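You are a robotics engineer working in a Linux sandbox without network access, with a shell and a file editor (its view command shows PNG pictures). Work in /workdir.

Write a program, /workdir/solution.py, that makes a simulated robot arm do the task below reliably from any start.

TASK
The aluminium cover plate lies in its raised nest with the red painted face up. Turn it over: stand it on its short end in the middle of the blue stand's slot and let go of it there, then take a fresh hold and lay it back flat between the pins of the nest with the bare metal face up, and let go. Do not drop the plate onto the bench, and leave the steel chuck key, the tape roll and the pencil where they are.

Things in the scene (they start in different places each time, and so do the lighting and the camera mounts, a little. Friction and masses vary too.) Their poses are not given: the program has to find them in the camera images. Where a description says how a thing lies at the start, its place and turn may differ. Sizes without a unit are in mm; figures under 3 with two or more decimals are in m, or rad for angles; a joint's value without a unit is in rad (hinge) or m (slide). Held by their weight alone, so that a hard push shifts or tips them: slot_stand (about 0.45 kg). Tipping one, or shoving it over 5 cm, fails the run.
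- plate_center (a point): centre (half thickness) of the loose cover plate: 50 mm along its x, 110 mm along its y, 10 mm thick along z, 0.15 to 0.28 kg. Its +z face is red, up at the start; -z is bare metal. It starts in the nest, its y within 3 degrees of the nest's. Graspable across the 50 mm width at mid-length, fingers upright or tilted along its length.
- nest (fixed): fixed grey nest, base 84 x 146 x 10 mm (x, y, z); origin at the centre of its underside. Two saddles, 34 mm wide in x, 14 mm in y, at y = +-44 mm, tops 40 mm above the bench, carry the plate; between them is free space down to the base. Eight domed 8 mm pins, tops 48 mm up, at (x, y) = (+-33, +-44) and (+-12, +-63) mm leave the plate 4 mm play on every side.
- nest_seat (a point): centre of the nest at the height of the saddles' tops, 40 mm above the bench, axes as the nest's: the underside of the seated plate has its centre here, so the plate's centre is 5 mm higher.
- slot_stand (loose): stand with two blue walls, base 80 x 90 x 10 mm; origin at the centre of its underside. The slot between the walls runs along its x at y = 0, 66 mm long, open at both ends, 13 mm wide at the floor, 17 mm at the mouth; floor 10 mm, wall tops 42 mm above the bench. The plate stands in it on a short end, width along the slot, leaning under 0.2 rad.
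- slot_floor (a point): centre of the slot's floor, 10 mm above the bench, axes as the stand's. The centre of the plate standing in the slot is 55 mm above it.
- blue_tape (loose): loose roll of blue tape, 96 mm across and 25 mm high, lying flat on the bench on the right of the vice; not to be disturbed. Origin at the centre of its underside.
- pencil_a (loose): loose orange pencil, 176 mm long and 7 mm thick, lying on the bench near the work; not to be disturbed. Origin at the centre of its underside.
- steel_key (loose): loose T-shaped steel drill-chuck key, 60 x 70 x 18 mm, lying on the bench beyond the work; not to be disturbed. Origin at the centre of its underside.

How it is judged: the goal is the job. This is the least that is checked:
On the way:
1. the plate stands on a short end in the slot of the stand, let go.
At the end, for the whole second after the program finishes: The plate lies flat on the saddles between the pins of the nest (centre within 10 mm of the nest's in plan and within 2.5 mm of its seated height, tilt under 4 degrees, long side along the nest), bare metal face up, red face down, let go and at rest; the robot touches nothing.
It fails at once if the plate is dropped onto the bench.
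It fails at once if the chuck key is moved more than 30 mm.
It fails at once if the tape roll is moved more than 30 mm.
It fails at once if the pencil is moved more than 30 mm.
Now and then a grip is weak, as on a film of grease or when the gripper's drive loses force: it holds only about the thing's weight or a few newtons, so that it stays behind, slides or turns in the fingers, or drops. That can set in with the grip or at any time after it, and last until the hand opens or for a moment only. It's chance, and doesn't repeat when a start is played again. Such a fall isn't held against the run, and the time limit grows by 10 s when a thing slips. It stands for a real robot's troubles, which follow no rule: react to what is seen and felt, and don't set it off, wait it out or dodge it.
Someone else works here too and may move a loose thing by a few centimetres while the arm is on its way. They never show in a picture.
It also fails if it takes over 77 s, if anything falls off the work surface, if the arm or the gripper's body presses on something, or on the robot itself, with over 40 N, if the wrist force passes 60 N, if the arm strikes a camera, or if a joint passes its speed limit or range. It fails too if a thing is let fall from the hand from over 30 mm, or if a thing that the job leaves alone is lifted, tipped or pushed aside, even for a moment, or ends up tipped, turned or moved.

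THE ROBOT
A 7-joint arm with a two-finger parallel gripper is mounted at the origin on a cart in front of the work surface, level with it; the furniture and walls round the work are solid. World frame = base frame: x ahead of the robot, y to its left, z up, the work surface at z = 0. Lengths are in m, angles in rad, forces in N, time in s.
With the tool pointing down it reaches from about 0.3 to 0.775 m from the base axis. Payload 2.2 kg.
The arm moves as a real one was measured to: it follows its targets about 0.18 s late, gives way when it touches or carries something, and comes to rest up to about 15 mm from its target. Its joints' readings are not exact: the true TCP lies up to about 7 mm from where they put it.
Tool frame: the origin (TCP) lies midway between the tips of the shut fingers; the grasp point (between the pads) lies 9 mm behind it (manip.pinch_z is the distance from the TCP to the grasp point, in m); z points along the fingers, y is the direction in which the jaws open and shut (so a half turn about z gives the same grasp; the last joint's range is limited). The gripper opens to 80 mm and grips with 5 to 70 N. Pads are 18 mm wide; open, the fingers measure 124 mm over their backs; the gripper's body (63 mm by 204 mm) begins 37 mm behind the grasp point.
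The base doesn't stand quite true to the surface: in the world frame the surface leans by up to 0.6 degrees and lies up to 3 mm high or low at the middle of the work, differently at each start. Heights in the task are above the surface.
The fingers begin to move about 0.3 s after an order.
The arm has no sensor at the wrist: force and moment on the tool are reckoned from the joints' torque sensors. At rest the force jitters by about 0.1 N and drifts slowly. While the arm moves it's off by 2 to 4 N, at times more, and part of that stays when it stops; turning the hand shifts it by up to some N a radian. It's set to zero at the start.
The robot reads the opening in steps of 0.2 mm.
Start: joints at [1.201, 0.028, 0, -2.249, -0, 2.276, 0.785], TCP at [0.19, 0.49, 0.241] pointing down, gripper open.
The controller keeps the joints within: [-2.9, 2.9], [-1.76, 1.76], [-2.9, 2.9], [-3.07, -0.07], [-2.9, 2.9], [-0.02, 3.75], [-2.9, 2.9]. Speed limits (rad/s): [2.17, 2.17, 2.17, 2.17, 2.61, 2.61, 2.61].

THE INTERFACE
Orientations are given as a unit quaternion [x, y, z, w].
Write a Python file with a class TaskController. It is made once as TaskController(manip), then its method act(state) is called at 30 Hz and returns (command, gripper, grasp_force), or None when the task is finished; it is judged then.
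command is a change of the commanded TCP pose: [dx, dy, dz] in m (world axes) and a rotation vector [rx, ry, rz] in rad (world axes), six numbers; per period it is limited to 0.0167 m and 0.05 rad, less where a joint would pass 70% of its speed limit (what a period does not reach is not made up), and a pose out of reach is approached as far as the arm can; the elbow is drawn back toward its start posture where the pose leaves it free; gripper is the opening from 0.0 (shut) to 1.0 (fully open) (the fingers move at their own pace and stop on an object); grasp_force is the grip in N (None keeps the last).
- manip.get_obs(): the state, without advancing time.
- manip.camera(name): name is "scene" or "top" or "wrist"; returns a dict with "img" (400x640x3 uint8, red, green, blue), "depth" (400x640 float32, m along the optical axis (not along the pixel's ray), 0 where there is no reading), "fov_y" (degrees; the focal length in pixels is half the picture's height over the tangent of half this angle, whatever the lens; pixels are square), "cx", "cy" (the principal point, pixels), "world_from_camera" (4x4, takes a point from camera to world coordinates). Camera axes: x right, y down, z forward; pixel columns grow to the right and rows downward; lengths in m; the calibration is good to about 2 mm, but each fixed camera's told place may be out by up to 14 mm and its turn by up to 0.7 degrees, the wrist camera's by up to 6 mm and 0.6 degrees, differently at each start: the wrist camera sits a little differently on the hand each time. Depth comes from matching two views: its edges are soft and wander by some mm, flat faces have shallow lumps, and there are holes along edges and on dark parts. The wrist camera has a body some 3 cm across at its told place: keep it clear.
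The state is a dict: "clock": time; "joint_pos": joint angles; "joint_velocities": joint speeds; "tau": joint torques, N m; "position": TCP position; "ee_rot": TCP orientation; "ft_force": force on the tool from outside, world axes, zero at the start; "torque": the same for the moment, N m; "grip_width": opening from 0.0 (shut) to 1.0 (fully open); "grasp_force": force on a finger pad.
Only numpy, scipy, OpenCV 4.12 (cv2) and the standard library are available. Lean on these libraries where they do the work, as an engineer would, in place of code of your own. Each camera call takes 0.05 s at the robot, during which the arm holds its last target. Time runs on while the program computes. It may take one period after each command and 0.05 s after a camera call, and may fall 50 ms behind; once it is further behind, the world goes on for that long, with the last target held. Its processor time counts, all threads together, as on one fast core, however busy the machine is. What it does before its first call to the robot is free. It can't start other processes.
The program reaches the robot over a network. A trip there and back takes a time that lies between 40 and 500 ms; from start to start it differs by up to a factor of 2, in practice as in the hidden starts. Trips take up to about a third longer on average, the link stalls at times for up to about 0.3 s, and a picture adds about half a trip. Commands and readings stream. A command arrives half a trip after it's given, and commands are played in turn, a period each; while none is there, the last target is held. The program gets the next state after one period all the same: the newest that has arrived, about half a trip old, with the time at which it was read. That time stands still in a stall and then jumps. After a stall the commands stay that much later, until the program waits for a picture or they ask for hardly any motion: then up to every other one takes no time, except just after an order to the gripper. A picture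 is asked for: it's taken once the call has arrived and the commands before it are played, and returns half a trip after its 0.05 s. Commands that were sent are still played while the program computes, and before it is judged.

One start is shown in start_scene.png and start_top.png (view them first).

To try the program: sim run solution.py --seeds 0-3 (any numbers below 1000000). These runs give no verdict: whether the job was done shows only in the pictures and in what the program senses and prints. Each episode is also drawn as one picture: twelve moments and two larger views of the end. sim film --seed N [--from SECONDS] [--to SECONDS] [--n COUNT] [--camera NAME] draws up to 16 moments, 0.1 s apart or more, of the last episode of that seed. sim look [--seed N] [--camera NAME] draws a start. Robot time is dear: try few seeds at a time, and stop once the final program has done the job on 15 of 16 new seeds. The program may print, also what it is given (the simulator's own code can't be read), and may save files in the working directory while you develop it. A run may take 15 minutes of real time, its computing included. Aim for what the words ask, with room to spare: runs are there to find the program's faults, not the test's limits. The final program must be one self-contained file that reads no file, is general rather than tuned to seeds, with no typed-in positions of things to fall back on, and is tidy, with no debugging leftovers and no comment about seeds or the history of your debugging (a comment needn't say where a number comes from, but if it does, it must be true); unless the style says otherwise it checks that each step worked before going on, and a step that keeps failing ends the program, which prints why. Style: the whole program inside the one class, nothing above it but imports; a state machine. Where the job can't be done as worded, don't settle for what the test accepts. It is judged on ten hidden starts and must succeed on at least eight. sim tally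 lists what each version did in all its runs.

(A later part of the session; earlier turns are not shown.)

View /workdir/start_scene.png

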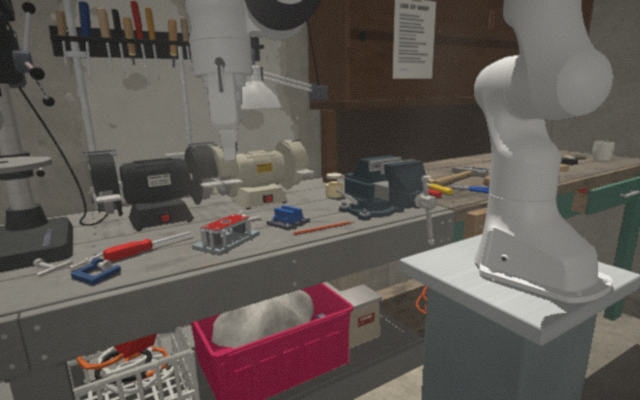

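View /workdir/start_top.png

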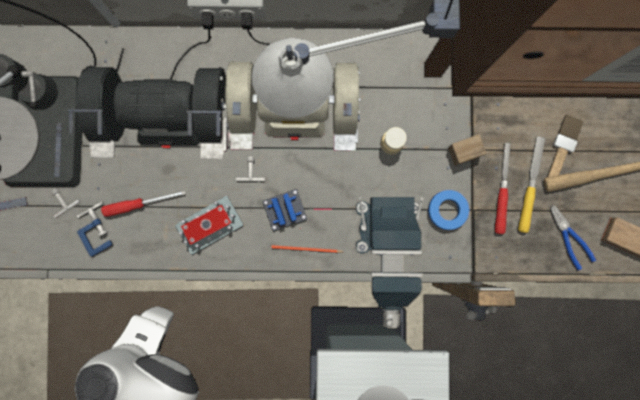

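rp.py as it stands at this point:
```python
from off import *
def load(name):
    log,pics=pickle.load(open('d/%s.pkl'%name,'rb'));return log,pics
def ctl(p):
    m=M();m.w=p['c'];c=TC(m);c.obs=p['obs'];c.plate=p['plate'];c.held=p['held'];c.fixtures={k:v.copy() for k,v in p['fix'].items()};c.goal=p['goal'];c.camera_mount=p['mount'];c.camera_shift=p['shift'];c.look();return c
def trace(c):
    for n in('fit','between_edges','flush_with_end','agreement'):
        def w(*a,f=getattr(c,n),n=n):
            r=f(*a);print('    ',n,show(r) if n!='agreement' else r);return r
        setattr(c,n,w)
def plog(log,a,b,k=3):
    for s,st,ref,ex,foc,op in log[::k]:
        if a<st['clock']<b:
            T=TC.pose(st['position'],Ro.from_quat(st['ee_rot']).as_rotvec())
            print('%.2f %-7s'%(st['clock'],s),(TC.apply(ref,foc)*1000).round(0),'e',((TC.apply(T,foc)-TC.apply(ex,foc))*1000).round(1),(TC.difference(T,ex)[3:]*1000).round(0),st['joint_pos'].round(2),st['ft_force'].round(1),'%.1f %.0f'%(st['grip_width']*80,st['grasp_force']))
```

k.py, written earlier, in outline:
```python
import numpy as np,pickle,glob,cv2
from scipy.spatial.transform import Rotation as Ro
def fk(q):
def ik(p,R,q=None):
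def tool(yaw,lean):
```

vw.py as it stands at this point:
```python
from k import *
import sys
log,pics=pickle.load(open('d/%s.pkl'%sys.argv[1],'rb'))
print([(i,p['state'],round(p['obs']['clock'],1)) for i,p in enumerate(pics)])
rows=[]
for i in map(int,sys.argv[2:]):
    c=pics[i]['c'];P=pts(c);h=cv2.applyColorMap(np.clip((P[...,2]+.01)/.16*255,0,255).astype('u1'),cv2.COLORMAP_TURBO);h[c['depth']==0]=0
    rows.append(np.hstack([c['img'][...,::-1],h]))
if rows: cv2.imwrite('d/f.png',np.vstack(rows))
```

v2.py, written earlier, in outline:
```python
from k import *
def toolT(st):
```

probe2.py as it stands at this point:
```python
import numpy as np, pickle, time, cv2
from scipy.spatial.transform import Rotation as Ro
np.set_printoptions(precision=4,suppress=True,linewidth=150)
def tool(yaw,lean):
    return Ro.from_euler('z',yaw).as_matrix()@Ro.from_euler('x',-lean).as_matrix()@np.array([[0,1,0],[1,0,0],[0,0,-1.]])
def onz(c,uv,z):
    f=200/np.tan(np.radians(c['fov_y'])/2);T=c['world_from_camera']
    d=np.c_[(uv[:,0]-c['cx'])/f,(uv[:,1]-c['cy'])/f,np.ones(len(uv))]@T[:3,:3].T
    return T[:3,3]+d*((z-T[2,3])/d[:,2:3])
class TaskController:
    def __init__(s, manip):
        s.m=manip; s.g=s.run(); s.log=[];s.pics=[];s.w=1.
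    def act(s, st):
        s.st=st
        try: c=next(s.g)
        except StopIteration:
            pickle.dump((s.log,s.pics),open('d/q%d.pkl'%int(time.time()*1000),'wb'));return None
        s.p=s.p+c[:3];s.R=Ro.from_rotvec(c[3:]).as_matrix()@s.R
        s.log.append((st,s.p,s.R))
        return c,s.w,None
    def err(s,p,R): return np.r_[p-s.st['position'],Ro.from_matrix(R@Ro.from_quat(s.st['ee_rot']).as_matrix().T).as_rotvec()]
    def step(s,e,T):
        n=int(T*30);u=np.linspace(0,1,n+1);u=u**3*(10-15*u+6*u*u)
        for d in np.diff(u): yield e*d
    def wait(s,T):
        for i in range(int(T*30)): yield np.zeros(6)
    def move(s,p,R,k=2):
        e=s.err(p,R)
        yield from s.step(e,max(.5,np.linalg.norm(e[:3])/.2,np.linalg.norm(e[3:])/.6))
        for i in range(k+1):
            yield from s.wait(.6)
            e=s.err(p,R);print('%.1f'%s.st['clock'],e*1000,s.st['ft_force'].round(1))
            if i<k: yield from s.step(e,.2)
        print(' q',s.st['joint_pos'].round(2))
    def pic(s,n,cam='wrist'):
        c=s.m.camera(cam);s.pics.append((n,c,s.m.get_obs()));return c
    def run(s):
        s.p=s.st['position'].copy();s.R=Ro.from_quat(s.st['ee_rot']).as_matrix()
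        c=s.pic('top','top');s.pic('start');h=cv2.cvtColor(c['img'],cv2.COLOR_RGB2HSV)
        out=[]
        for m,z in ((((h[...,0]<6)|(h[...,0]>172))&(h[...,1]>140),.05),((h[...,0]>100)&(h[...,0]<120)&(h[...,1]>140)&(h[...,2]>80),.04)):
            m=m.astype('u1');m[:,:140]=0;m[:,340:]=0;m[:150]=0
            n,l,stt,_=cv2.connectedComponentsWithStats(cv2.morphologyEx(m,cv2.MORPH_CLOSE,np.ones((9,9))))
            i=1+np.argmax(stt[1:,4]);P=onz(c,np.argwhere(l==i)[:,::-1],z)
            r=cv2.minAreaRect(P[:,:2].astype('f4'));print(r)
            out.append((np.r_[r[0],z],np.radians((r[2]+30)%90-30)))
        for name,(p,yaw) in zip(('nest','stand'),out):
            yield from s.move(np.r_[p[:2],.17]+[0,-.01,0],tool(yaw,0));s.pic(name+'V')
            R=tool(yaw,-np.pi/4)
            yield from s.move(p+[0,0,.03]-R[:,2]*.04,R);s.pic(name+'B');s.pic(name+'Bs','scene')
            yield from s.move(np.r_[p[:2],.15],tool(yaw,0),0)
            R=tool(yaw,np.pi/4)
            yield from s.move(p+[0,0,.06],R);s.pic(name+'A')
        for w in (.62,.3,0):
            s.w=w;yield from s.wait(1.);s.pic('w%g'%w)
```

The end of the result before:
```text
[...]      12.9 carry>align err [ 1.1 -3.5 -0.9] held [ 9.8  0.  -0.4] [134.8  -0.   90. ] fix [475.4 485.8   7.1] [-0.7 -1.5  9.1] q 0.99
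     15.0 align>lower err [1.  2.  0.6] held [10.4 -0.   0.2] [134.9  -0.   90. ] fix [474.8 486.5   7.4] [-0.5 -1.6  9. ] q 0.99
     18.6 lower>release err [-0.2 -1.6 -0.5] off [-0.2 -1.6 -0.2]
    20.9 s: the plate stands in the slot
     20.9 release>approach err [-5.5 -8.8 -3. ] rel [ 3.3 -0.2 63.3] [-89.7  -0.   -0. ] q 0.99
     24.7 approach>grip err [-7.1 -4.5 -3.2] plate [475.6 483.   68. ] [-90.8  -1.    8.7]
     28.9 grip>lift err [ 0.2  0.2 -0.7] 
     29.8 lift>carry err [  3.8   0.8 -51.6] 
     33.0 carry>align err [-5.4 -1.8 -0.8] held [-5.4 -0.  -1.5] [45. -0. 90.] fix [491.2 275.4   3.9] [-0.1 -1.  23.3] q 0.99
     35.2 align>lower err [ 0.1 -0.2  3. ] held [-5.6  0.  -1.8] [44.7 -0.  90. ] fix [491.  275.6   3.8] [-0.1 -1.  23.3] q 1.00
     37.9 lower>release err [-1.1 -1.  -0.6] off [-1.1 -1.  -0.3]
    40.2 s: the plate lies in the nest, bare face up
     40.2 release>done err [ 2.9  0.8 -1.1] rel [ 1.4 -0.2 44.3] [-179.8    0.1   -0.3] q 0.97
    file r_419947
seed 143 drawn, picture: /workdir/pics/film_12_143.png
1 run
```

```bash
cd /workdir; python3 - <<'E'
from rp import *
log,pics=load('r_409735');plog(log,4.4,9.6,5);plog(log,14.7,18.6,2)
E
python3 - <<'E'
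s=open('/workdir/probe2.py').read()
a=s.index("        for name,(p,yaw) in zip")
s=s[:a]+'''        mid=(out[0][0]+out[1][0])/2
        yield from s.move(np.r_[.30,.40,.33],tool(.6,0),0)
        yield from s.move(np.r_[.47,.31,.32],tool(np.pi/2,0),0);s.pic('over')
'''
open('/workdir/probe3.py','w').write(s.replace("d/q%d","d/o%d"))
E
sim run probe3.py --seeds 151; python3 - <<'E'
from k import *
log,pics=pickle.load(open(sorted(glob.glob('d/o1*.pkl'))[-1],'rb'));c=pics[-1][1]
P=pts(c);h=cv2.applyColorMap(np.clip((P[...,2]+.01)/.22*255,0,255).astype('u1'),cv2.COLORMAP_TURBO);h[c['depth']==0]=0
cv2.imwrite('d/f.png',cv2.resize(np.vstack([c['img'][...,::-1],h]),None,fx=1.7,fy=1.7))
E
```

View /workdir/d/f.png

View /workdir/pics/film_9_140.png

```text
4.43 approach [567. 269.  73.] e [-1.3  0.3  0.1] [-7. 10. -6.] [ 0.22  0.63  0.07 -1.9   1.05  2.29 -1.49] [-3.5 -1.  -1.2] 80.0 0
4.83 grip    [567. 275.  67.] e [1.6 1.  0.9] [ 2.  3. -8.] [ 0.18  0.63  0.11 -1.9   1.04  2.3  -1.49] [-0.8 -2.2 -3.8] 80.0 0
4.98 grip    [567. 276.  66.] e [1.3 1.  2.6] [ 4.  2. -5.] [ 0.17  0.63  0.12 -1.9   1.03  2.3  -1.49] [ 1.  -1.8 -3.9] 80.0 0
5.15 grip    [566. 280.  61.] e [-1.3  2.   1.8] [ 1.  4. -2.] [ 0.17  0.64  0.14 -1.9   1.02  2.31 -1.49] [ 1.  -0.4 -2.6] 80.0 0
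5.30 grip    [565. 286.  54.] e [-2.5  1.1  1.1] [-3.  4. -2.] [ 0.16  0.65  0.15 -1.9   1.02  2.32 -1.49] [ 1.1 -0.3  0.1] 80.0 0
5.48 grip    [564. 293.  48.] e [-2.1  0.5  0.3] [-3.  3. -3.] [ 0.15  0.66  0.17 -1.89  1.01  2.34 -1.49] [ 1.5 -3.2 -1.6] 80.0 0
5.65 grip    [563. 299.  41.] e [-1.7 -0.4  0.8] [-3.  2. -2.] [ 0.14  0.68  0.19 -1.88  1.    2.36 -1.49] [ 0.4 -2.7 -2.5] 80.0 0
5.82 grip    [562. 303.  38.] e [-1.9  0.4 -0.2] [-3.  2. -0.] [ 0.14  0.7   0.21 -1.87  1.    2.38 -1.49] [ 0.9 -2.  -0.4] 80.0 0
5.85 grip    [562. 303.  37.] e [-1.9  0.5 -0.3] [-3.  1.  0.] [ 0.13  0.71  0.21 -1.87  1.    2.38 -1.49] [ 0.4 -2.2 -1. ] 80.0 0
6.16 grip    [562. 303.  37.] e [-0.9 -0.6 -0.1] [-3.  0.  3.] [ 0.13  0.74  0.24 -1.86  0.99  2.41 -1.49] [-0.4 -1.7 -1.8] 80.0 0
6.31 grip    [562. 303.  37.] e [-0.  -0.5 -0.4] [-2. -1.  3.] [ 0.12  0.74  0.24 -1.85  0.99  2.41 -1.49] [ 2.  -2.9 -2. ] 80.0 0
6.47 grip    [562. 303.  37.] e [ 0.8 -0.9  0.1] [-0. -4.  5.] [ 0.11  0.74  0.25 -1.85  0.98  2.41 -1.49] [ 1.4 -2.8 -2.2] 80.0 0
6.65 grip    [562. 303.  37.] e [ 1.4 -2.1  1.5] [ 1. -7.  7.] [ 0.1   0.74  0.27 -1.85  0.97  2.42 -1.49] [ 0.4 -2.3 -1.6] 80.0 0
6.82 grip    [562. 303.  37.] e [ 1.6 -2.2  1.8] [ 2. -9.  8.] [ 0.09  0.74  0.28 -1.85  0.97  2.42 -1.49] [-0.  -1.5 -1.5] 80.0 0
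6.99 grip    [562. 303.  37.] e [ 1.8 -1.9  1.7] [  4. -11.  10.] [ 0.08  0.75  0.29 -1.85  0.96  2.43 -1.49] [-0.1 -0.9 -2. ] 80.0 0
7.15 grip    [562. 303.  37.] e [ 1.7 -1.4  1.2] [  5. -12.  11.] [ 0.08  0.75  0.3  -1.85  0.96  2.43 -1.49] [-0.6 -1.9 -2. ] 80.0 0
7.30 grip    [562. 303.  37.] e [ 1.4 -0.7  0.5] [  5. -14.  12.] [ 0.07  0.75  0.31 -1.85  0.95  2.44 -1.49] [-0.5 -2.2 -1.6] 80.0 0
7.49 grip    [562. 303.  37.] e [ 1.3 -0.2 -0.1] [  6. -15.  14.] [ 0.06  0.76  0.31 -1.85  0.95  2.44 -1.49] [-0.4 -2.6 -0.9] 80.0 0
7.66 grip    [562. 303.  37.] e [ 1.3  0.1 -0.5] [  7. -16.  14.] [ 0.06  0.76  0.32 -1.85  0.94  2.44 -1.49] [-0.8 -2.3 -1.1] 80.0 0
7.82 grip    [562. 303.  37.] e [ 1.4  0.3 -0.6] [  7. -15.  13.] [ 0.05  0.76  0.33 -1.85  0.93  2.45 -1.48] [-1.  -2.  -0.8] 80.0 0
7.97 grip    [562. 303.  37.] e [ 1.5  0.4 -0.4] [  6. -13.  11.] [ 0.04  0.76  0.34 -1.85  0.93  2.45 -1.48] [-1.2 -2.  -0.4] 80.0 0
8.16 grip    [562. 303.  37.] e [ 1.7  0.6 -0.2] [  6. -10.   8.] [ 0.04  0.76  0.34 -1.85  0.92  2.45 -1.47] [-1.7 -1.9 -2. ] 71.5 0
8.32 grip    [562. 303.  37.] e [ 1.9  0.7 -0.1] [ 5. -8.  6.] [ 0.03  0.76  0.35 -1.85  0.92  2.46 -1.46] [-2.6 -2.2 -1.6] 56.3 0
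8.48 lift    [562. 303.  39.] e [ 1.9  0.7 -0.1] [ 5. -7.  5.] [ 0.03  0.77  0.35 -1.85  0.91  2.46 -1.46] [-2.8 -1.9 -2.2] 49.2 60
8.65 lift    [562. 303.  51.] e [ 1.9  0.7 -0.1] [ 4. -5.  5.] [ 0.02  0.77  0.36 -1.85  0.91  2.46 -1.46] [-2.4 -2.3 -1.6] 49.2 60
8.82 lift    [562. 303.  70.] e [ 1.9  0.8 -0. ] [ 5. -4.  5.] [ 0.02  0.77  0.36 -1.85  0.9   2.46 -1.45] [-2.2 -2.1 -1.5] 49.2 60
8.98 lift    [562. 303.  90.] e [ 2.1  0.8 -0.1] [ 4. -2.  3.] [ 0.02  0.77  0.37 -1.85  0.9   2.46 -1.44] [-0.8 -2.  -4. ] 49.2 60
9.14 lift    [562. 303. 109.] e [2.5 1.8 0.4] [ 3. -0.  2.] [ 0.01  0.77  0.38 -1.85  0.89  2.46 -1.43] [-3.7 -3.  -5.1] 49.2 60
9.32 lift    [562. 303. 118.] e [7.1 3.9 1.1] [ 4. -7. -6.] [ 0.    0.74  0.39 -1.86  0.88  2.46 -1.41] [-1.5 -1.3 -4.6] 49.2 60
9.49 carry   [550. 368. 124.] e [12.2  5.2  1.5] [  8. -13. -11.] [-0.    0.69  0.39 -1.87  0.87  2.44 -1.38] [-0.3 -2.8 -3.1] 49.2 60
14.72 align   [435. 481.  58.] e [ 2.4  2.1 -2.7] [ -7. -12.  -5.] [ 1.15  0.95 -0.22 -1.19 -0.39  1.55  0.1 ] [ 0.8 -0.6 -1.4] 49.5 29
14.79 lower   [435. 481.  57.] e [ 2.3  1.9 -2.6] [ -7. -11.  -4.] [ 1.15  0.94 -0.22 -1.2  -0.38  1.55  0.1 ] [ 1.4 -1.5 -0.7] 49.5 29
15.07 lower   [434. 481.  55.] e [ 1.4  1.3 -0.9] [-5. -8. -3.] [ 1.15  0.94 -0.22 -1.21 -0.38  1.55  0.1 ] [ 2.1 -0.9 -1.5] 49.5 29
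15.16 lower   [434. 481.  53.] e [ 1.2  1.1 -0.2] [-5. -8. -3.] [ 1.15  0.93 -0.22 -1.21 -0.38  1.55  0.1 ] [ 1.7  0.  -2.6] 49.5 29
15.21 lower   [434. 481.  53.] e [ 1.2  1.  -0.1] [-5. -8. -3.] [ 1.15  0.93 -0.22 -1.21 -0.38  1.55  0.1 ] [ 2.  -0.3 -2.2] 49.5 29
15.28 lower   [434. 481.  53.] e [1. 1. 0.] [-4. -7. -3.] [ 1.15  0.93 -0.22 -1.21 -0.38  1.55  0.1 ] [ 1.3  0.1 -1.2] 49.5 29
15.35 lower   [434. 481.  53.] e [ 0.8  1.  -0.2] [-3. -6. -3.] [ 1.15  0.93 -0.22 -1.21 -0.38  1.56  0.1 ] [ 0.6 -1.6 -0.8] 49.5 29
15.41 lower   [434. 481.  53.] e [0.6 0.8 0. ] [-3. -5. -2.] [ 1.15  0.93 -0.22 -1.21 -0.38  1.56  0.1 ] [ 1.2 -1.3 -0.9] 49.5 29
15.49 lower   [434. 481.  53.] e [0.3 0.5 0.1] [-3. -4. -2.] [ 1.15  0.93 -0.22 -1.22 -0.38  1.56  0.1 ] [ 2.7 -1.5 -3. ] 49.5 29
15.55 lower   [434. 481.  53.] e [ 0.1  0.2 -0. ] [-3. -4. -1.] [ 1.15  0.93 -0.22 -1.22 -0.38  1.56  0.1 ] [ 1.  -0.8 -0.6] 49.5 29
15.62 lower   [434. 481.  53.] e [ 0.   0.  -0.3] [-3. -3. -1.] [ 1.15  0.93 -0.22 -1.22 -0.38  1.57  0.1 ] [ 1.2 -1.  -0.4] 49.5 29
15.68 lower   [434. 481.  53.] e [ 0.  -0.1 -0.4] [-3. -4. -1.] [ 1.15  0.93 -0.22 -1.22 -0.38  1.57  0.1 ] [ 1.2 -0.5 -0.3] 49.5 29
15.76 lower   [434. 481.  52.] e [ 0.1 -0.1 -0.4] [-3. -4. -2.] [ 1.15  0.93 -0.22 -1.22 -0.38  1.57  0.1 ] [ 1.  -0.7 -0.7] 49.5 29
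15.81 lower   [434. 481.  51.] e [ 0.1 -0.1 -0.3] [-3. -4. -2.] [ 1.16  0.93 -0.22 -1.22 -0.37  1.57  0.1 ] [ 0.6 -0.7 -0.4] 49.5 29
15.88 lower   [434. 481.  50.] e [ 0.2 -0.1  0.1] [-3. -4. -2.] [ 1.16  0.93 -0.23 -1.22 -0.37  1.57  0.1 ] [ 0.4 -0.5 -0.5] 49.5 29
15.96 lower   [434. 481.  48.] e [ 0.2 -0.   0.1] [-2. -3. -2.] [ 1.16  0.93 -0.23 -1.22 -0.37  1.57  0.1 ] [ 0.5 -0.7 -0.2] 49.5 29
16.01 lower   [434. 481.  46.] e [0.2 0.  0. ] [-2. -3. -2.] [ 1.16  0.93 -0.23 -1.22 -0.37  1.57  0.1 ] [ 0.8 -0.5  0.1] 49.5 29
16.07 lower   [434. 481.  45.] e [0.1 0.  0. ] [-1. -3. -2.] [ 1.16  0.93 -0.23 -1.22 -0.37  1.57  0.1 ] [ 0.7 -0.6  0.4] 49.5 29
16.16 lower   [434. 481.  43.] e [-0.1  0.   0.1] [-1. -2. -1.] [ 1.16  0.93 -0.23 -1.22 -0.37  1.57  0.1 ] [ 0.7 -0.3  0.1] 49.5 29
16.21 lower   [434. 481.  41.] e [-0.3 -0.  -0. ] [-0. -2. -1.] [ 1.16  0.93 -0.23 -1.23 -0.37  1.57  0.1 ] [ 0.2 -0.1 -0.6] 49.5 29
16.28 lower   [434. 481.  40.] e [-0.6 -0.2  0.1] [ 1. -0. -1.] [ 1.16  0.93 -0.23 -1.23 -0.37  1.58  0.1 ] [ 0.6 -0.9 -0.5] 49.5 29
16.34 lower   [434. 481.  38.] e [-0.9 -0.4 -0.2] [ 1.  0. -1.] [ 1.16  0.93 -0.23 -1.23 -0.37  1.58  0.1 ] [ 0.6 -1.5  0.7] 49.5 29
16.41 lower   [434. 481.  36.] e [-1.2 -0.7  0.2] [ 1.  1. -0.] [ 1.16  0.93 -0.23 -1.23 -0.37  1.58  0.1 ] [1.4 0.2 0.4] 49.5 29
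16.48 lower   [434. 481.  35.] e [-1.5 -1.  -0.3] [2. 3. 0.] [ 1.16  0.93 -0.23 -1.24 -0.37  1.58  0.1 ] [ 0.6 -0.1  0.5] 49.5 29
16.54 lower   [434. 481.  33.] e [-1.7 -1.2  0.4] [2. 3. 0.] [ 1.16  0.93 -0.23 -1.24 -0.37  1.59  0.1 ] [-0.1 -1.1  0.2] 49.5 29
16.62 lower   [434. 481.  32.] e [-1.9 -1.3 -0.1] [2. 4. 1.] [ 1.16  0.94 -0.23 -1.24 -0.37  1.59  0.1 ] [-0.4 -1.7 -0.6] 49.5 29
16.69 lower   [435. 481.  30.] e [-1.9 -1.4 -0.1] [3. 5. 1.] [ 1.16  0.94 -0.23 -1.24 -0.37  1.59  0.1 ] [-0.5 -0.9 -0.3] 49.5 29
16.75 lower   [435. 481.  28.] e [-2.  -1.5  0.1] [2. 5. 2.] [ 1.16  0.94 -0.23 -1.24 -0.36  1.59  0.1 ] [ 1.  -0.1 -0.6] 49.5 29
16.82 lower   [435. 481.  27.] e [-2.  -1.8 -0.2] [2. 6. 2.] [ 1.16  0.94 -0.23 -1.24 -0.36  1.59  0.1 ] [-0.2 -0.5  0.2] 49.5 29
16.88 lower   [435. 481.  25.] e [-2.1 -2.  -0.2] [2. 6. 3.] [ 1.16  0.94 -0.23 -1.24 -0.36  1.6   0.1 ] [ 0.3 -0.3 -1.3] 49.5 29
16.95 lower   [435. 481.  23.] e [-2.1 -2.2 -0.4] [1. 7. 3.] [ 1.16  0.95 -0.23 -1.24 -0.36  1.6   0.1 ] [-0.6 -0.1 -1.5] 49.5 29
17.02 lower   [435. 481.  22.] e [-2.1 -2.5  0.1] [0. 7. 4.] [ 1.16  0.95 -0.23 -1.24 -0.36  1.6   0.1 ] [-0.3  0.5 -2.9] 49.5 29
17.03 lower   [435. 481.  20.] e [-2.1 -2.6 -0.2] [0. 7. 4.] [ 1.16  0.95 -0.23 -1.24 -0.36  1.6   0.1 ] [ 0.3  0.8 -3.2] 49.5 29
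17.03 lower   [435. 481.  18.] e [-2.1 -2.6 -0.2] [0. 7. 4.] [ 1.16  0.95 -0.23 -1.24 -0.36  1.6   0.1 ] [ 0.3  0.8 -3.2] 49.5 29
17.03 lower   [435. 481.  17.] e [-2.1 -2.6 -0.2] [0. 7. 4.] [ 1.16  0.95 -0.23 -1.24 -0.36  1.6   0.1 ] [ 0.3  0.8 -3.2] 49.5 29
17.28 lower   [435. 481.  15.] e [-2.1 -3.4  0.1] [-2.  8.  5.] [ 1.16  0.96 -0.23 -1.24 -0.36  1.61  0.1 ] [ 0.4 -0.7 -0.6] 49.5 29
17.34 lower   [435. 481.  13.] e [-2.1 -3.4  0.1] [-2.  8.  5.] [ 1.16  0.96 -0.23 -1.24 -0.36  1.61  0.1 ] [ 0.1 -0.6 -0.1] 49.5 29
17.39 lower   [435. 481.  12.] e [-2.1 -3.4  0.1] [-2.  8.  5.] [ 1.16  0.96 -0.23 -1.24 -0.36  1.61  0.1 ] [ 0.3 -0.6 -0. ] 49.5 29
17.49 lower   [435. 481.  10.] e [-2.2 -3.4  1.7] [-2.  8.  5.] [ 1.16  0.96 -0.23 -1.24 -0.36  1.61  0.1 ] [ 0.3 -0.4  1.4] 49.5 29
17.56 lower   [435. 481.   9.] e [-2.2 -3.4  3.3] [-2.  8.  5.] [ 1.16  0.96 -0.23 -1.24 -0.36  1.61  0.1 ] [ 0.2 -0.3  2.4] 49.5 29
17.60 lower   [435. 481.   9.] e [-2.3 -3.4  4.9] [-2.  8.  5.] [ 1.16  0.96 -0.23 -1.24 -0.36  1.61  0.1 ] [-0.1 -0.4  2.9] 49.5 29
17.69 lower   [435. 481.   9.] e [-2.4 -3.5  6.4] [-3.  8.  5.] [ 1.16  0.96 -0.23 -1.24 -0.36  1.61  0.1 ] [ 0.4 -0.4  2.6] 49.5 29
17.70 lower   [435. 481.   9.] e [-2.4 -3.5  8. ] [-3.  8.  6.] [ 1.16  0.96 -0.23 -1.24 -0.36  1.61  0.1 ] [ 0.6 -0.2  2.5] 49.5 29
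17.70 lower   [435. 481.   9.] e [-2.4 -3.5  9.7] [-3.  8.  6.] [ 1.16  0.96 -0.23 -1.24 -0.36  1.61  0.1 ] [ 0.6 -0.2  2.5] 49.5 29
17.70 lower   [435. 481.   9.] e [-2.5 -3.5 11.3] [-3.  8.  6.] [ 1.16  0.96 -0.23 -1.24 -0.36  1.61  0.1 ] [ 0.6 -0.2  2.5] 49.5 29
17.96 lower   [435. 481.   9.] e [-2.4 -3.7 11.6] [-4.  7.  7.] [ 1.16  0.96 -0.24 -1.24 -0.36  1.61  0.1 ] [-0.8 -1.2  6. ] 49.2 60
18.02 lower   [435. 481.   9.] e [-2.4 -3.6 13.2] [-4.  7.  7.] [ 1.16  0.96 -0.24 -1.24 -0.36  1.61  0.1 ] [-0.9 -1.7  5.6] 49.2 60
18.08 lower   [435. 481.   9.] e [-2.3 -3.5 14.7] [-4.  6.  7.] [ 1.16  0.96 -0.24 -1.24 -0.36  1.61  0.1 ] [-1.1 -2.3  5.5] 49.2 60
18.15 lower   [435. 481.   9.] e [-2.1 -3.4 15.9] [-4.  6.  7.] [ 1.16  0.96 -0.24 -1.24 -0.36  1.61  0.1 ] [-1.  -1.7  5.2] 49.2 60
18.22 lower   [435. 481.   9.] e [-1.7 -3.1 16.8] [-4.  5.  7.] [ 1.16  0.97 -0.24 -1.24 -0.36  1.61  0.1 ] [-1.6 -1.3  6.3] 49.2 60
18.28 lower   [435. 481.   9.] e [-1.3 -2.9 17.4] [-3.  4.  7.] [ 1.16  0.97 -0.24 -1.23 -0.36  1.61  0.1 ] [-1.7 -1.1  6.3] 49.2 60
18.36 lower   [435. 481.  10.] e [-0.8 -2.5 17.8] [-3.  3.  6.] [ 1.16  0.97 -0.24 -1.23 -0.36  1.61  0.1 ] [-1.6 -1.7  7.1] 49.2 60
18.42 lower   [435. 481.  10.] e [-0.4 -2.2 18.1] [-2.  2.  6.] [ 1.16  0.97 -0.24 -1.23 -0.36  1.61  0.1 ] [-1.4 -2.2  7.6] 49.2 60
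18.44 lower   [435. 481.  10.] e [-0.3 -2.1 18.2] [-2.  2.  6.] [ 1.16  0.97 -0.24 -1.23 -0.36  1.61  0.1 ] [-1.7 -2.6  7.3] 49.2 60
18.44 lower   [435. 481.  10.] e [-0.3 -2.1 18. ] [-2.  2.  6.] [ 1.16  0.97 -0.24 -1.23 -0.36  1.61  0.1 ] [-1.7 -2.6  7.3] 49.2 60
18.44 lower   [435. 481.  10.] e [-0.3 -2.1 17.8] [-2.  2.  6.] [ 1.16  0.97 -0.24 -1.23 -0.36  1.61  0.1 ] [-1.7 -2.6  7.3] 49.2 60
seed 151: ran (6.62 s)
  peaks (forces smoothed over 0.04 s; joint_speed as a share of its limit): {'wrist_N': 0.74, 'joint_speed': 0.57}
  printed:
    ((0.5042756795883179, 0.39845430850982666), (0.04740317910909653, 0.10817456245422363), 24.038219451904297)
    ((0.413973867893219, 0.2242681384086609), (0.008374246768653393, 0.003339724149554968), 45.477500915527344)
    2.6 [ 0.6281 -3.0097  5.0112 -9.9965 -2.8275 31.1735] [ 0.3 -0.   0.3]
     q [ 1.07 -0.14 -0.13 -2.22 -0.01  2.08 -0.41]
    4.9 [ 2.4788  5.4789 -4.0971  6.2123 27.1679 -5.235 ] [ 0.4 -2.8  1.9]
     q [ 0.8   0.02 -0.22 -2.04 -0.02  2.08 -1.77]
seed 151 drawn, picture: /workdir/pics/film_13_151.png
1 run
```

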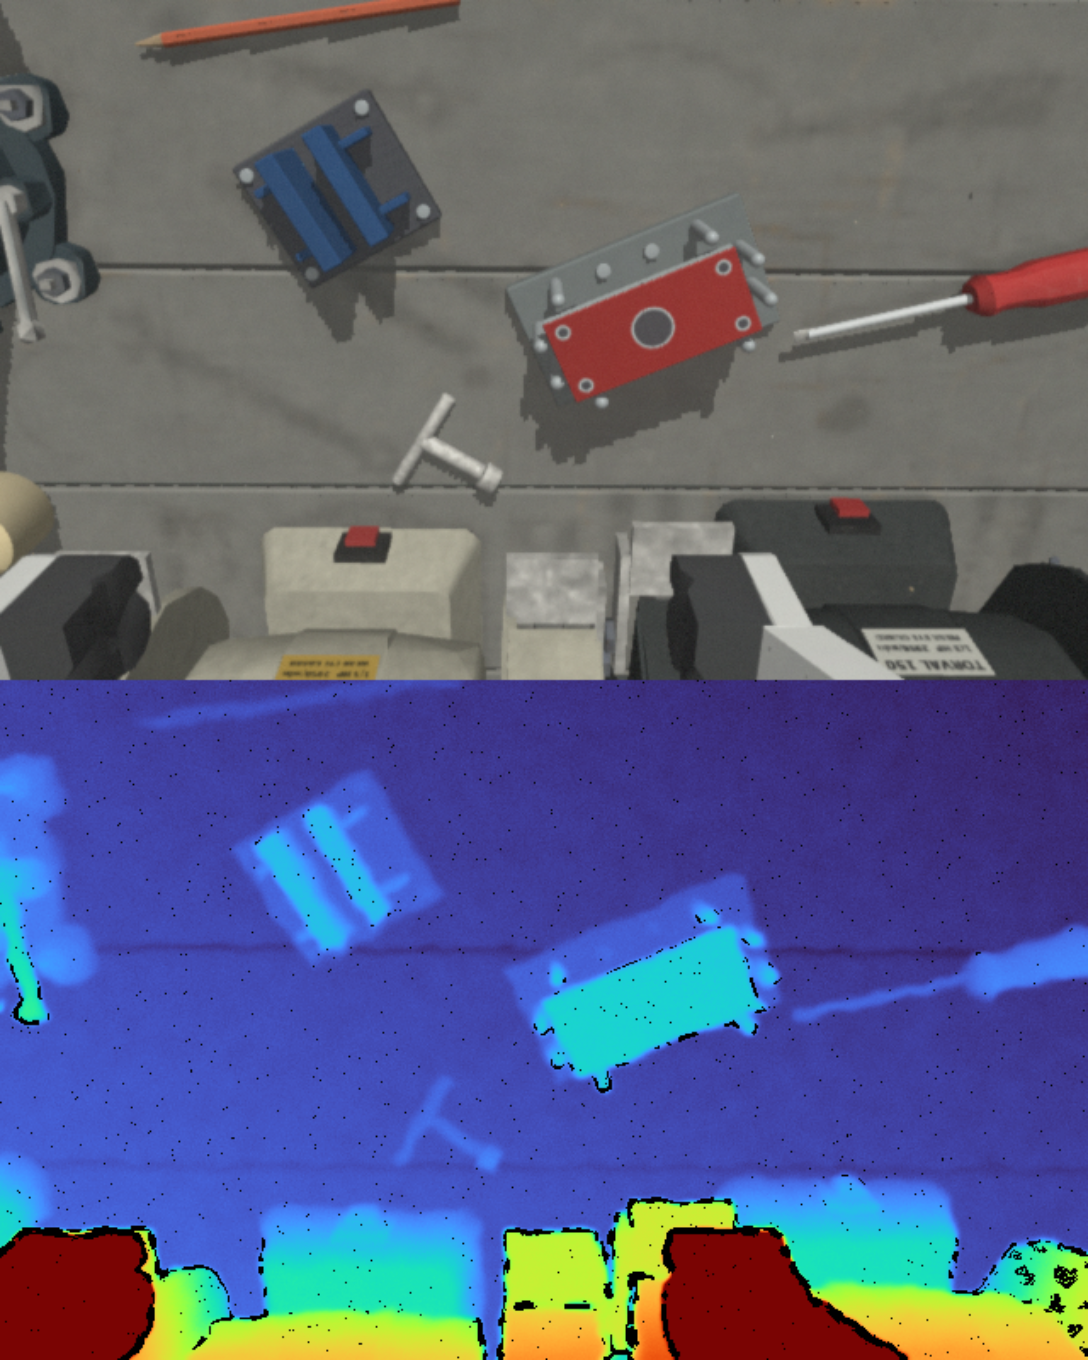

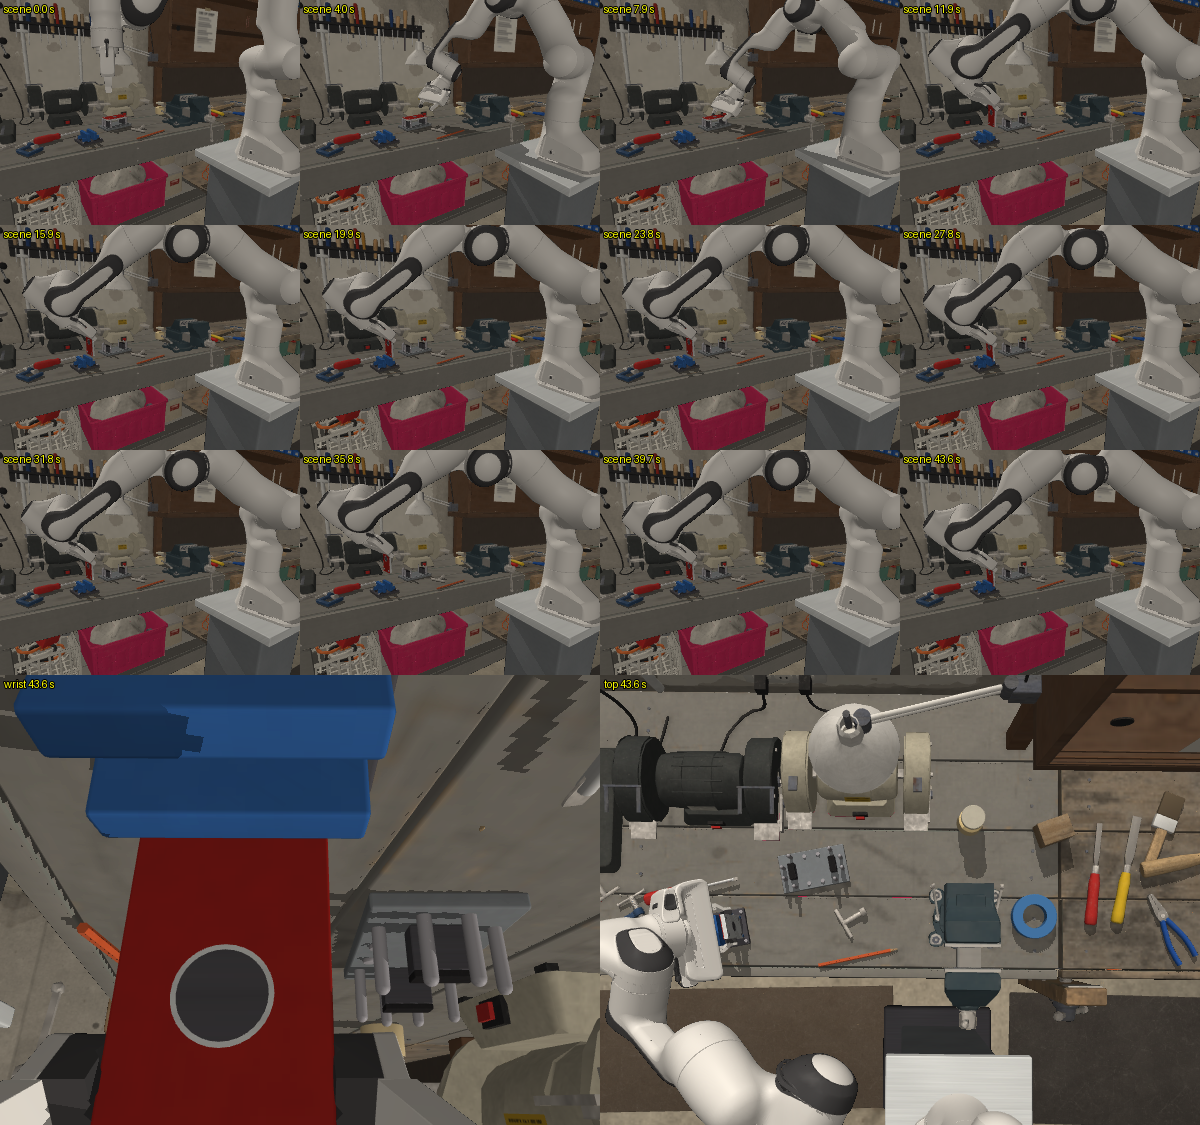

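```bash
cd /workdir; python3 vw.py r_409735 4 5 7; python3 - <<'E'
from rp import *
from v2 import scat
log,pics=load('r_409735')
r=[]
for i in (4,5,7):
    c=ctl(pics[i]);print(show(c.fixtures['stand']),show(c.held),show(c.view['tool']));c.measure_held();c.refind_fixture('stand',c.plate);print(show(c.fixtures['stand']),show(c.plate))
    L=c.apply(np.linalg.inv(c.fixtures['stand']),c.view['points'])*1000;L=L[abs(L[:,0])<12];r.append(scat(L[:,1],L[:,2],(-80,80,-10),426))
cv2.imwrite('d/f.png',np.vstack([cv2.imread('d/f.png')[:,:1278],np.hstack(r)]))
plog(log,9.5,14.8,4)
E
```

View /workdir/d/f.png

```text
[(0, 'locate', 0.0), (1, 'locate', 0.0), (2, 'survey', 3.1), (3, 'approach', 4.5), (4, 'carry', 12.6), (5, 'align', 14.8), (6, 'carry', 20.3), (7, 'align', 22.5), (8, 'carry', 29.5), (9, 'align', 31.7), (10, 'carry', 35.9), (11, 'align', 38.0)]
[424.8 479.9  -2.6] rot [ 0.   0.  11.8] [12.5  0.   3.6] rot [134.8  -0.1  90.6] [429.2 484.2 142.3] rot [178.   44.5  99.4]
[435.7 481.4   2. ] rot [-0.4 -1.2 11.7] [428.2 491.3 129.2] rot [-89.7  -1.4  10.8]
[435.7 481.4   2. ] rot [-0.4 -1.2 11.7] [14.3 -0.   4.4] rot [134.9  -0.   90. ] [435.7 476.6 122.4] rot [177.6  45.6  99.7]
[434.6 481.7   2.1] rot [-0.3 -1.2 11.7] [434.7 483.5 108.3] rot [-90.8  -1.7  11.5]
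[435.  482.    2.3] rot [-0.4 -1.1 11.6] [14.2  0.   4.6] rot [135.7  -0.   90. ] [434.8 477.8 122.2] rot [178.2  46.2 100. ]
[434.5 482.2   2.2] rot [-0.3 -1.2 11.7] [433.8 484.2 110.2] rot [-90.6  -1.2  11.3]
9.62 carry   [547. 372. 124.] e [12.6  5.1 -1. ] [  9. -14. -12.] [-0.01  0.66  0.39 -1.88  0.87  2.42 -1.36] [-0.4  0.4 -3.2] 49.2 60
9.75 carry   [539. 383. 125.] e [11.6  4.3  1.3] [  8. -14. -12.] [-0.01  0.63  0.4  -1.89  0.86  2.41 -1.35] [ 1.4 -2.5 -2.7] 49.2 60
9.88 carry   [529. 396. 125.] e [9.3 3.3 0.4] [  5. -13. -11.] [-0.01  0.62  0.4  -1.9   0.86  2.41 -1.34] [ 2.2 -1.9 -3. ] 49.2 60
10.00 carry   [519. 407. 125.] e [ 5.7  2.6 -4.7] [-2. -8. -8.] [-0.01  0.61  0.4  -1.91  0.86  2.41 -1.34] [ 1.  -1.6 -2.9] 49.2 60
10.15 carry   [510. 418. 124.] e [-0.2  2.7 -9.9] [-25.   1.   2.] [ 0.    0.6   0.4  -1.93  0.81  2.42 -1.28] [ 0.2 -3.9 -5. ] 49.2 60
10.29 carry   [500. 428. 123.] e [ -2.1   2.7 -11.9] [-20.  11.  12.] [ 0.07  0.56  0.37 -1.95  0.71  2.46 -1.16] [ 1.3 -3.4 -3.5] 49.2 60
10.42 carry   [491. 438. 120.] e [ -3.8   5.1 -10.8] [-2. 19. 20.] [ 0.16  0.52  0.33 -1.97  0.59  2.49 -1.02] [-0.  -1.7 -3.1] 49.2 60
10.54 carry   [482. 446. 116.] e [-5.   5.9 -8.3] [23. 26. 25.] [ 0.26  0.48  0.28 -1.98  0.46  2.49 -0.86] [ 0.4 -2.8 -1.5] 49.2 60
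10.68 carry   [473. 454. 111.] e [-7.3  4.7 -8.5] [10. 20. 19.] [ 0.37  0.45  0.21 -1.98  0.3   2.49 -0.67] [ 1.2 -2.3 -2. ] 49.2 60
10.82 carry   [464. 462. 105.] e [-9.1  0.4 -8. ] [37. 23. 18.] [ 0.47  0.43  0.15 -1.98  0.16  2.46 -0.51] [-0.3 -1.8 -2.3] 49.2 60
10.95 carry   [455. 469.  99.] e [-13.5  -1.5  -7.1] [38. 26. 16.] [ 0.57  0.42  0.1  -1.96  0.03  2.4  -0.36] [-0.6 -1.1 -3.1] 49.2 60
11.07 carry   [446. 475.  92.] e [-17.6  -3.1  -4.5] [25. 26. 14.] [ 0.64  0.42  0.06 -1.93 -0.07  2.32 -0.25] [ 3.2 -2.7 -1.4] 49.2 60
11.21 carry   [438. 482.  85.] e [-20.3  -5.5   0.2] [21. 26.  9.] [ 0.73  0.44  0.03 -1.88 -0.17  2.22 -0.14] [-0.1 -3.6  0.1] 49.2 60
11.33 carry   [430. 488.  79.] e [-20.4  -7.8   2.8] [31. 29.  4.] [ 0.8   0.47  0.   -1.81 -0.23  2.11 -0.06] [-0.6 -1.5  0.3] 49.2 60
11.47 carry   [425. 491.  75.] e [-20.9  -8.8   2.4] [27. 31. -0.] [ 0.87  0.53 -0.02 -1.72 -0.3   1.99  0.01] [ 0.5 -4.  -1.7] 49.2 60
11.62 carry   [424. 492.  74.] e [-20.6  -9.6   1. ] [22. 31. -4.] [ 0.94  0.6  -0.04 -1.62 -0.34  1.86  0.06] [-1.1 -1.5 -2.1] 49.2 60
11.75 carry   [424. 492.  74.] e [-19.5 -10.3   0.1] [21. 31. -8.] [ 1.    0.69 -0.06 -1.51 -0.38  1.74  0.1 ] [-0.2 -2.1 -1.6] 49.2 60
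11.88 carry   [424. 492.  74.] e [-18.9  -8.5  -2.5] [14. 27. -9.] [ 1.06  0.78 -0.09 -1.39 -0.4   1.63  0.11] [ 1.5 -1.7 -0.7] 49.2 60
12.02 carry   [424. 492.  74.] e [-16.2  -6.   -6. ] [28. 24. -8.] [ 1.09  0.84 -0.11 -1.31 -0.4   1.57  0.12] [ 1.1 -1.3 -2.3] 49.2 60
12.16 carry   [424. 492.  74.] e [-11.8  -3.8  -8.2] [ 20.  13. -11.] [ 1.1   0.87 -0.12 -1.26 -0.4   1.54  0.12] [ 0.4 -2.6 -3.2] 49.2 60
12.28 carry   [424. 492.  74.] e [-6.3 -3.4 -6.6] [ 16.   2. -17.] [ 1.11  0.88 -0.13 -1.24 -0.4   1.54  0.12] [ 0.8 -2.  -2. ] 49.2 60
12.38 carry   [424. 492.  74.] e [-2.9 -3.1 -4.9] [ 12.  -5. -21.] [ 1.11  0.89 -0.14 -1.23 -0.4   1.53  0.12] [-0.8 -1.6 -2.4] 49.2 60
12.55 carry   [424. 492.  74.] e [ 2.7 -2.5 -1.3] [ 15. -16. -26.] [ 1.11  0.9  -0.15 -1.21 -0.4   1.52  0.12] [-0.8 -1.7 -2. ] 49.2 60
13.04 align   [425. 490.  73.] e [5.5 0.5 1.5] [  6. -31. -20.] [ 1.13  0.91 -0.17 -1.18 -0.4   1.51  0.11] [-1.3 -2.5 -0.2] 49.5 29
13.20 align   [429. 486.  66.] e [4.6 1.3 2.3] [  6. -29. -17.] [ 1.13  0.92 -0.17 -1.18 -0.4   1.51  0.11] [-0.9 -2.  -0.6] 49.5 29
13.33 align   [434. 482.  60.] e [4.5 1.1 2.5] [  3. -29. -16.] [ 1.13  0.92 -0.17 -1.18 -0.4   1.51  0.11] [-0.7 -0.4 -0.9] 49.5 29
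13.46 align   [435. 481.  58.] e [ 4.9 -0.3  2.2] [ -3. -27. -17.] [ 1.13  0.92 -0.18 -1.18 -0.4   1.51  0.11] [-0.1 -1.7 -0.9] 49.5 29
13.59 align   [435. 481.  58.] e [ 5.3 -0.2  2.1] [ -8. -22. -15.] [ 1.13  0.93 -0.19 -1.18 -0.4   1.52  0.11] [-0.7 -1.5 -1.7] 49.5 29
13.73 align   [435. 481.  58.] e [4.9 1.1 1.8] [-11. -16. -11.] [ 1.13  0.94 -0.19 -1.18 -0.4   1.53  0.11] [-0.6 -1.2 -0.1] 49.5 29
13.86 align   [435. 481.  58.] e [4.5 1.6 0.8] [-11. -14. -10.] [ 1.13  0.95 -0.2  -1.18 -0.4   1.53  0.11] [-0.5 -0.9 -0.5] 49.5 29
14.00 align   [435. 481.  58.] e [4.1 2.4 0.4] [ -9. -15. -10.] [ 1.14  0.95 -0.2  -1.18 -0.4   1.53  0.11] [0.2 0.2 0.6] 49.5 29
14.13 align   [435. 481.  58.] e [ 3.6  3.1 -0.2] [ -8. -15.  -9.] [ 1.14  0.95 -0.2  -1.18 -0.39  1.53  0.11] [ 1.7 -0.7  0.4] 49.5 29
14.25 align   [435. 481.  58.] e [ 3.1  3.3 -0.7] [ -7. -15.  -8.] [ 1.14  0.95 -0.21 -1.18 -0.39  1.54  0.11] [ 0.7 -1.3  0.3] 49.5 29
14.39 align   [435. 481.  58.] e [ 2.5  3.3 -1.3] [ -7. -14.  -7.] [ 1.14  0.95 -0.21 -1.18 -0.39  1.54  0.11] [-0.2  0.2 -0.5] 49.5 29
14.51 align   [435. 481.  58.] e [ 2.5  2.9 -2.1] [ -7. -13.  -6.] [ 1.14  0.95 -0.21 -1.19 -0.39  1.54  0.11] [1.6 0.7 0.4] 49.5 29
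14.66 align   [435. 481.  58.] e [ 2.5  2.4 -2.7] [ -7. -12.  -5.] [ 1.15  0.95 -0.21 -1.19 -0.39  1.55  0.11] [ 0.9 -0.9 -0.8] 49.5 29
14.79 lower   [435. 481.  57.] e [ 2.3  1.9 -2.6] [ -7. -11.  -4.] [ 1.15  0.94 -0.22 -1.2  -0.38  1.55  0.1 ] [ 1.4 -1.5 -0.7] 49.5 29
```

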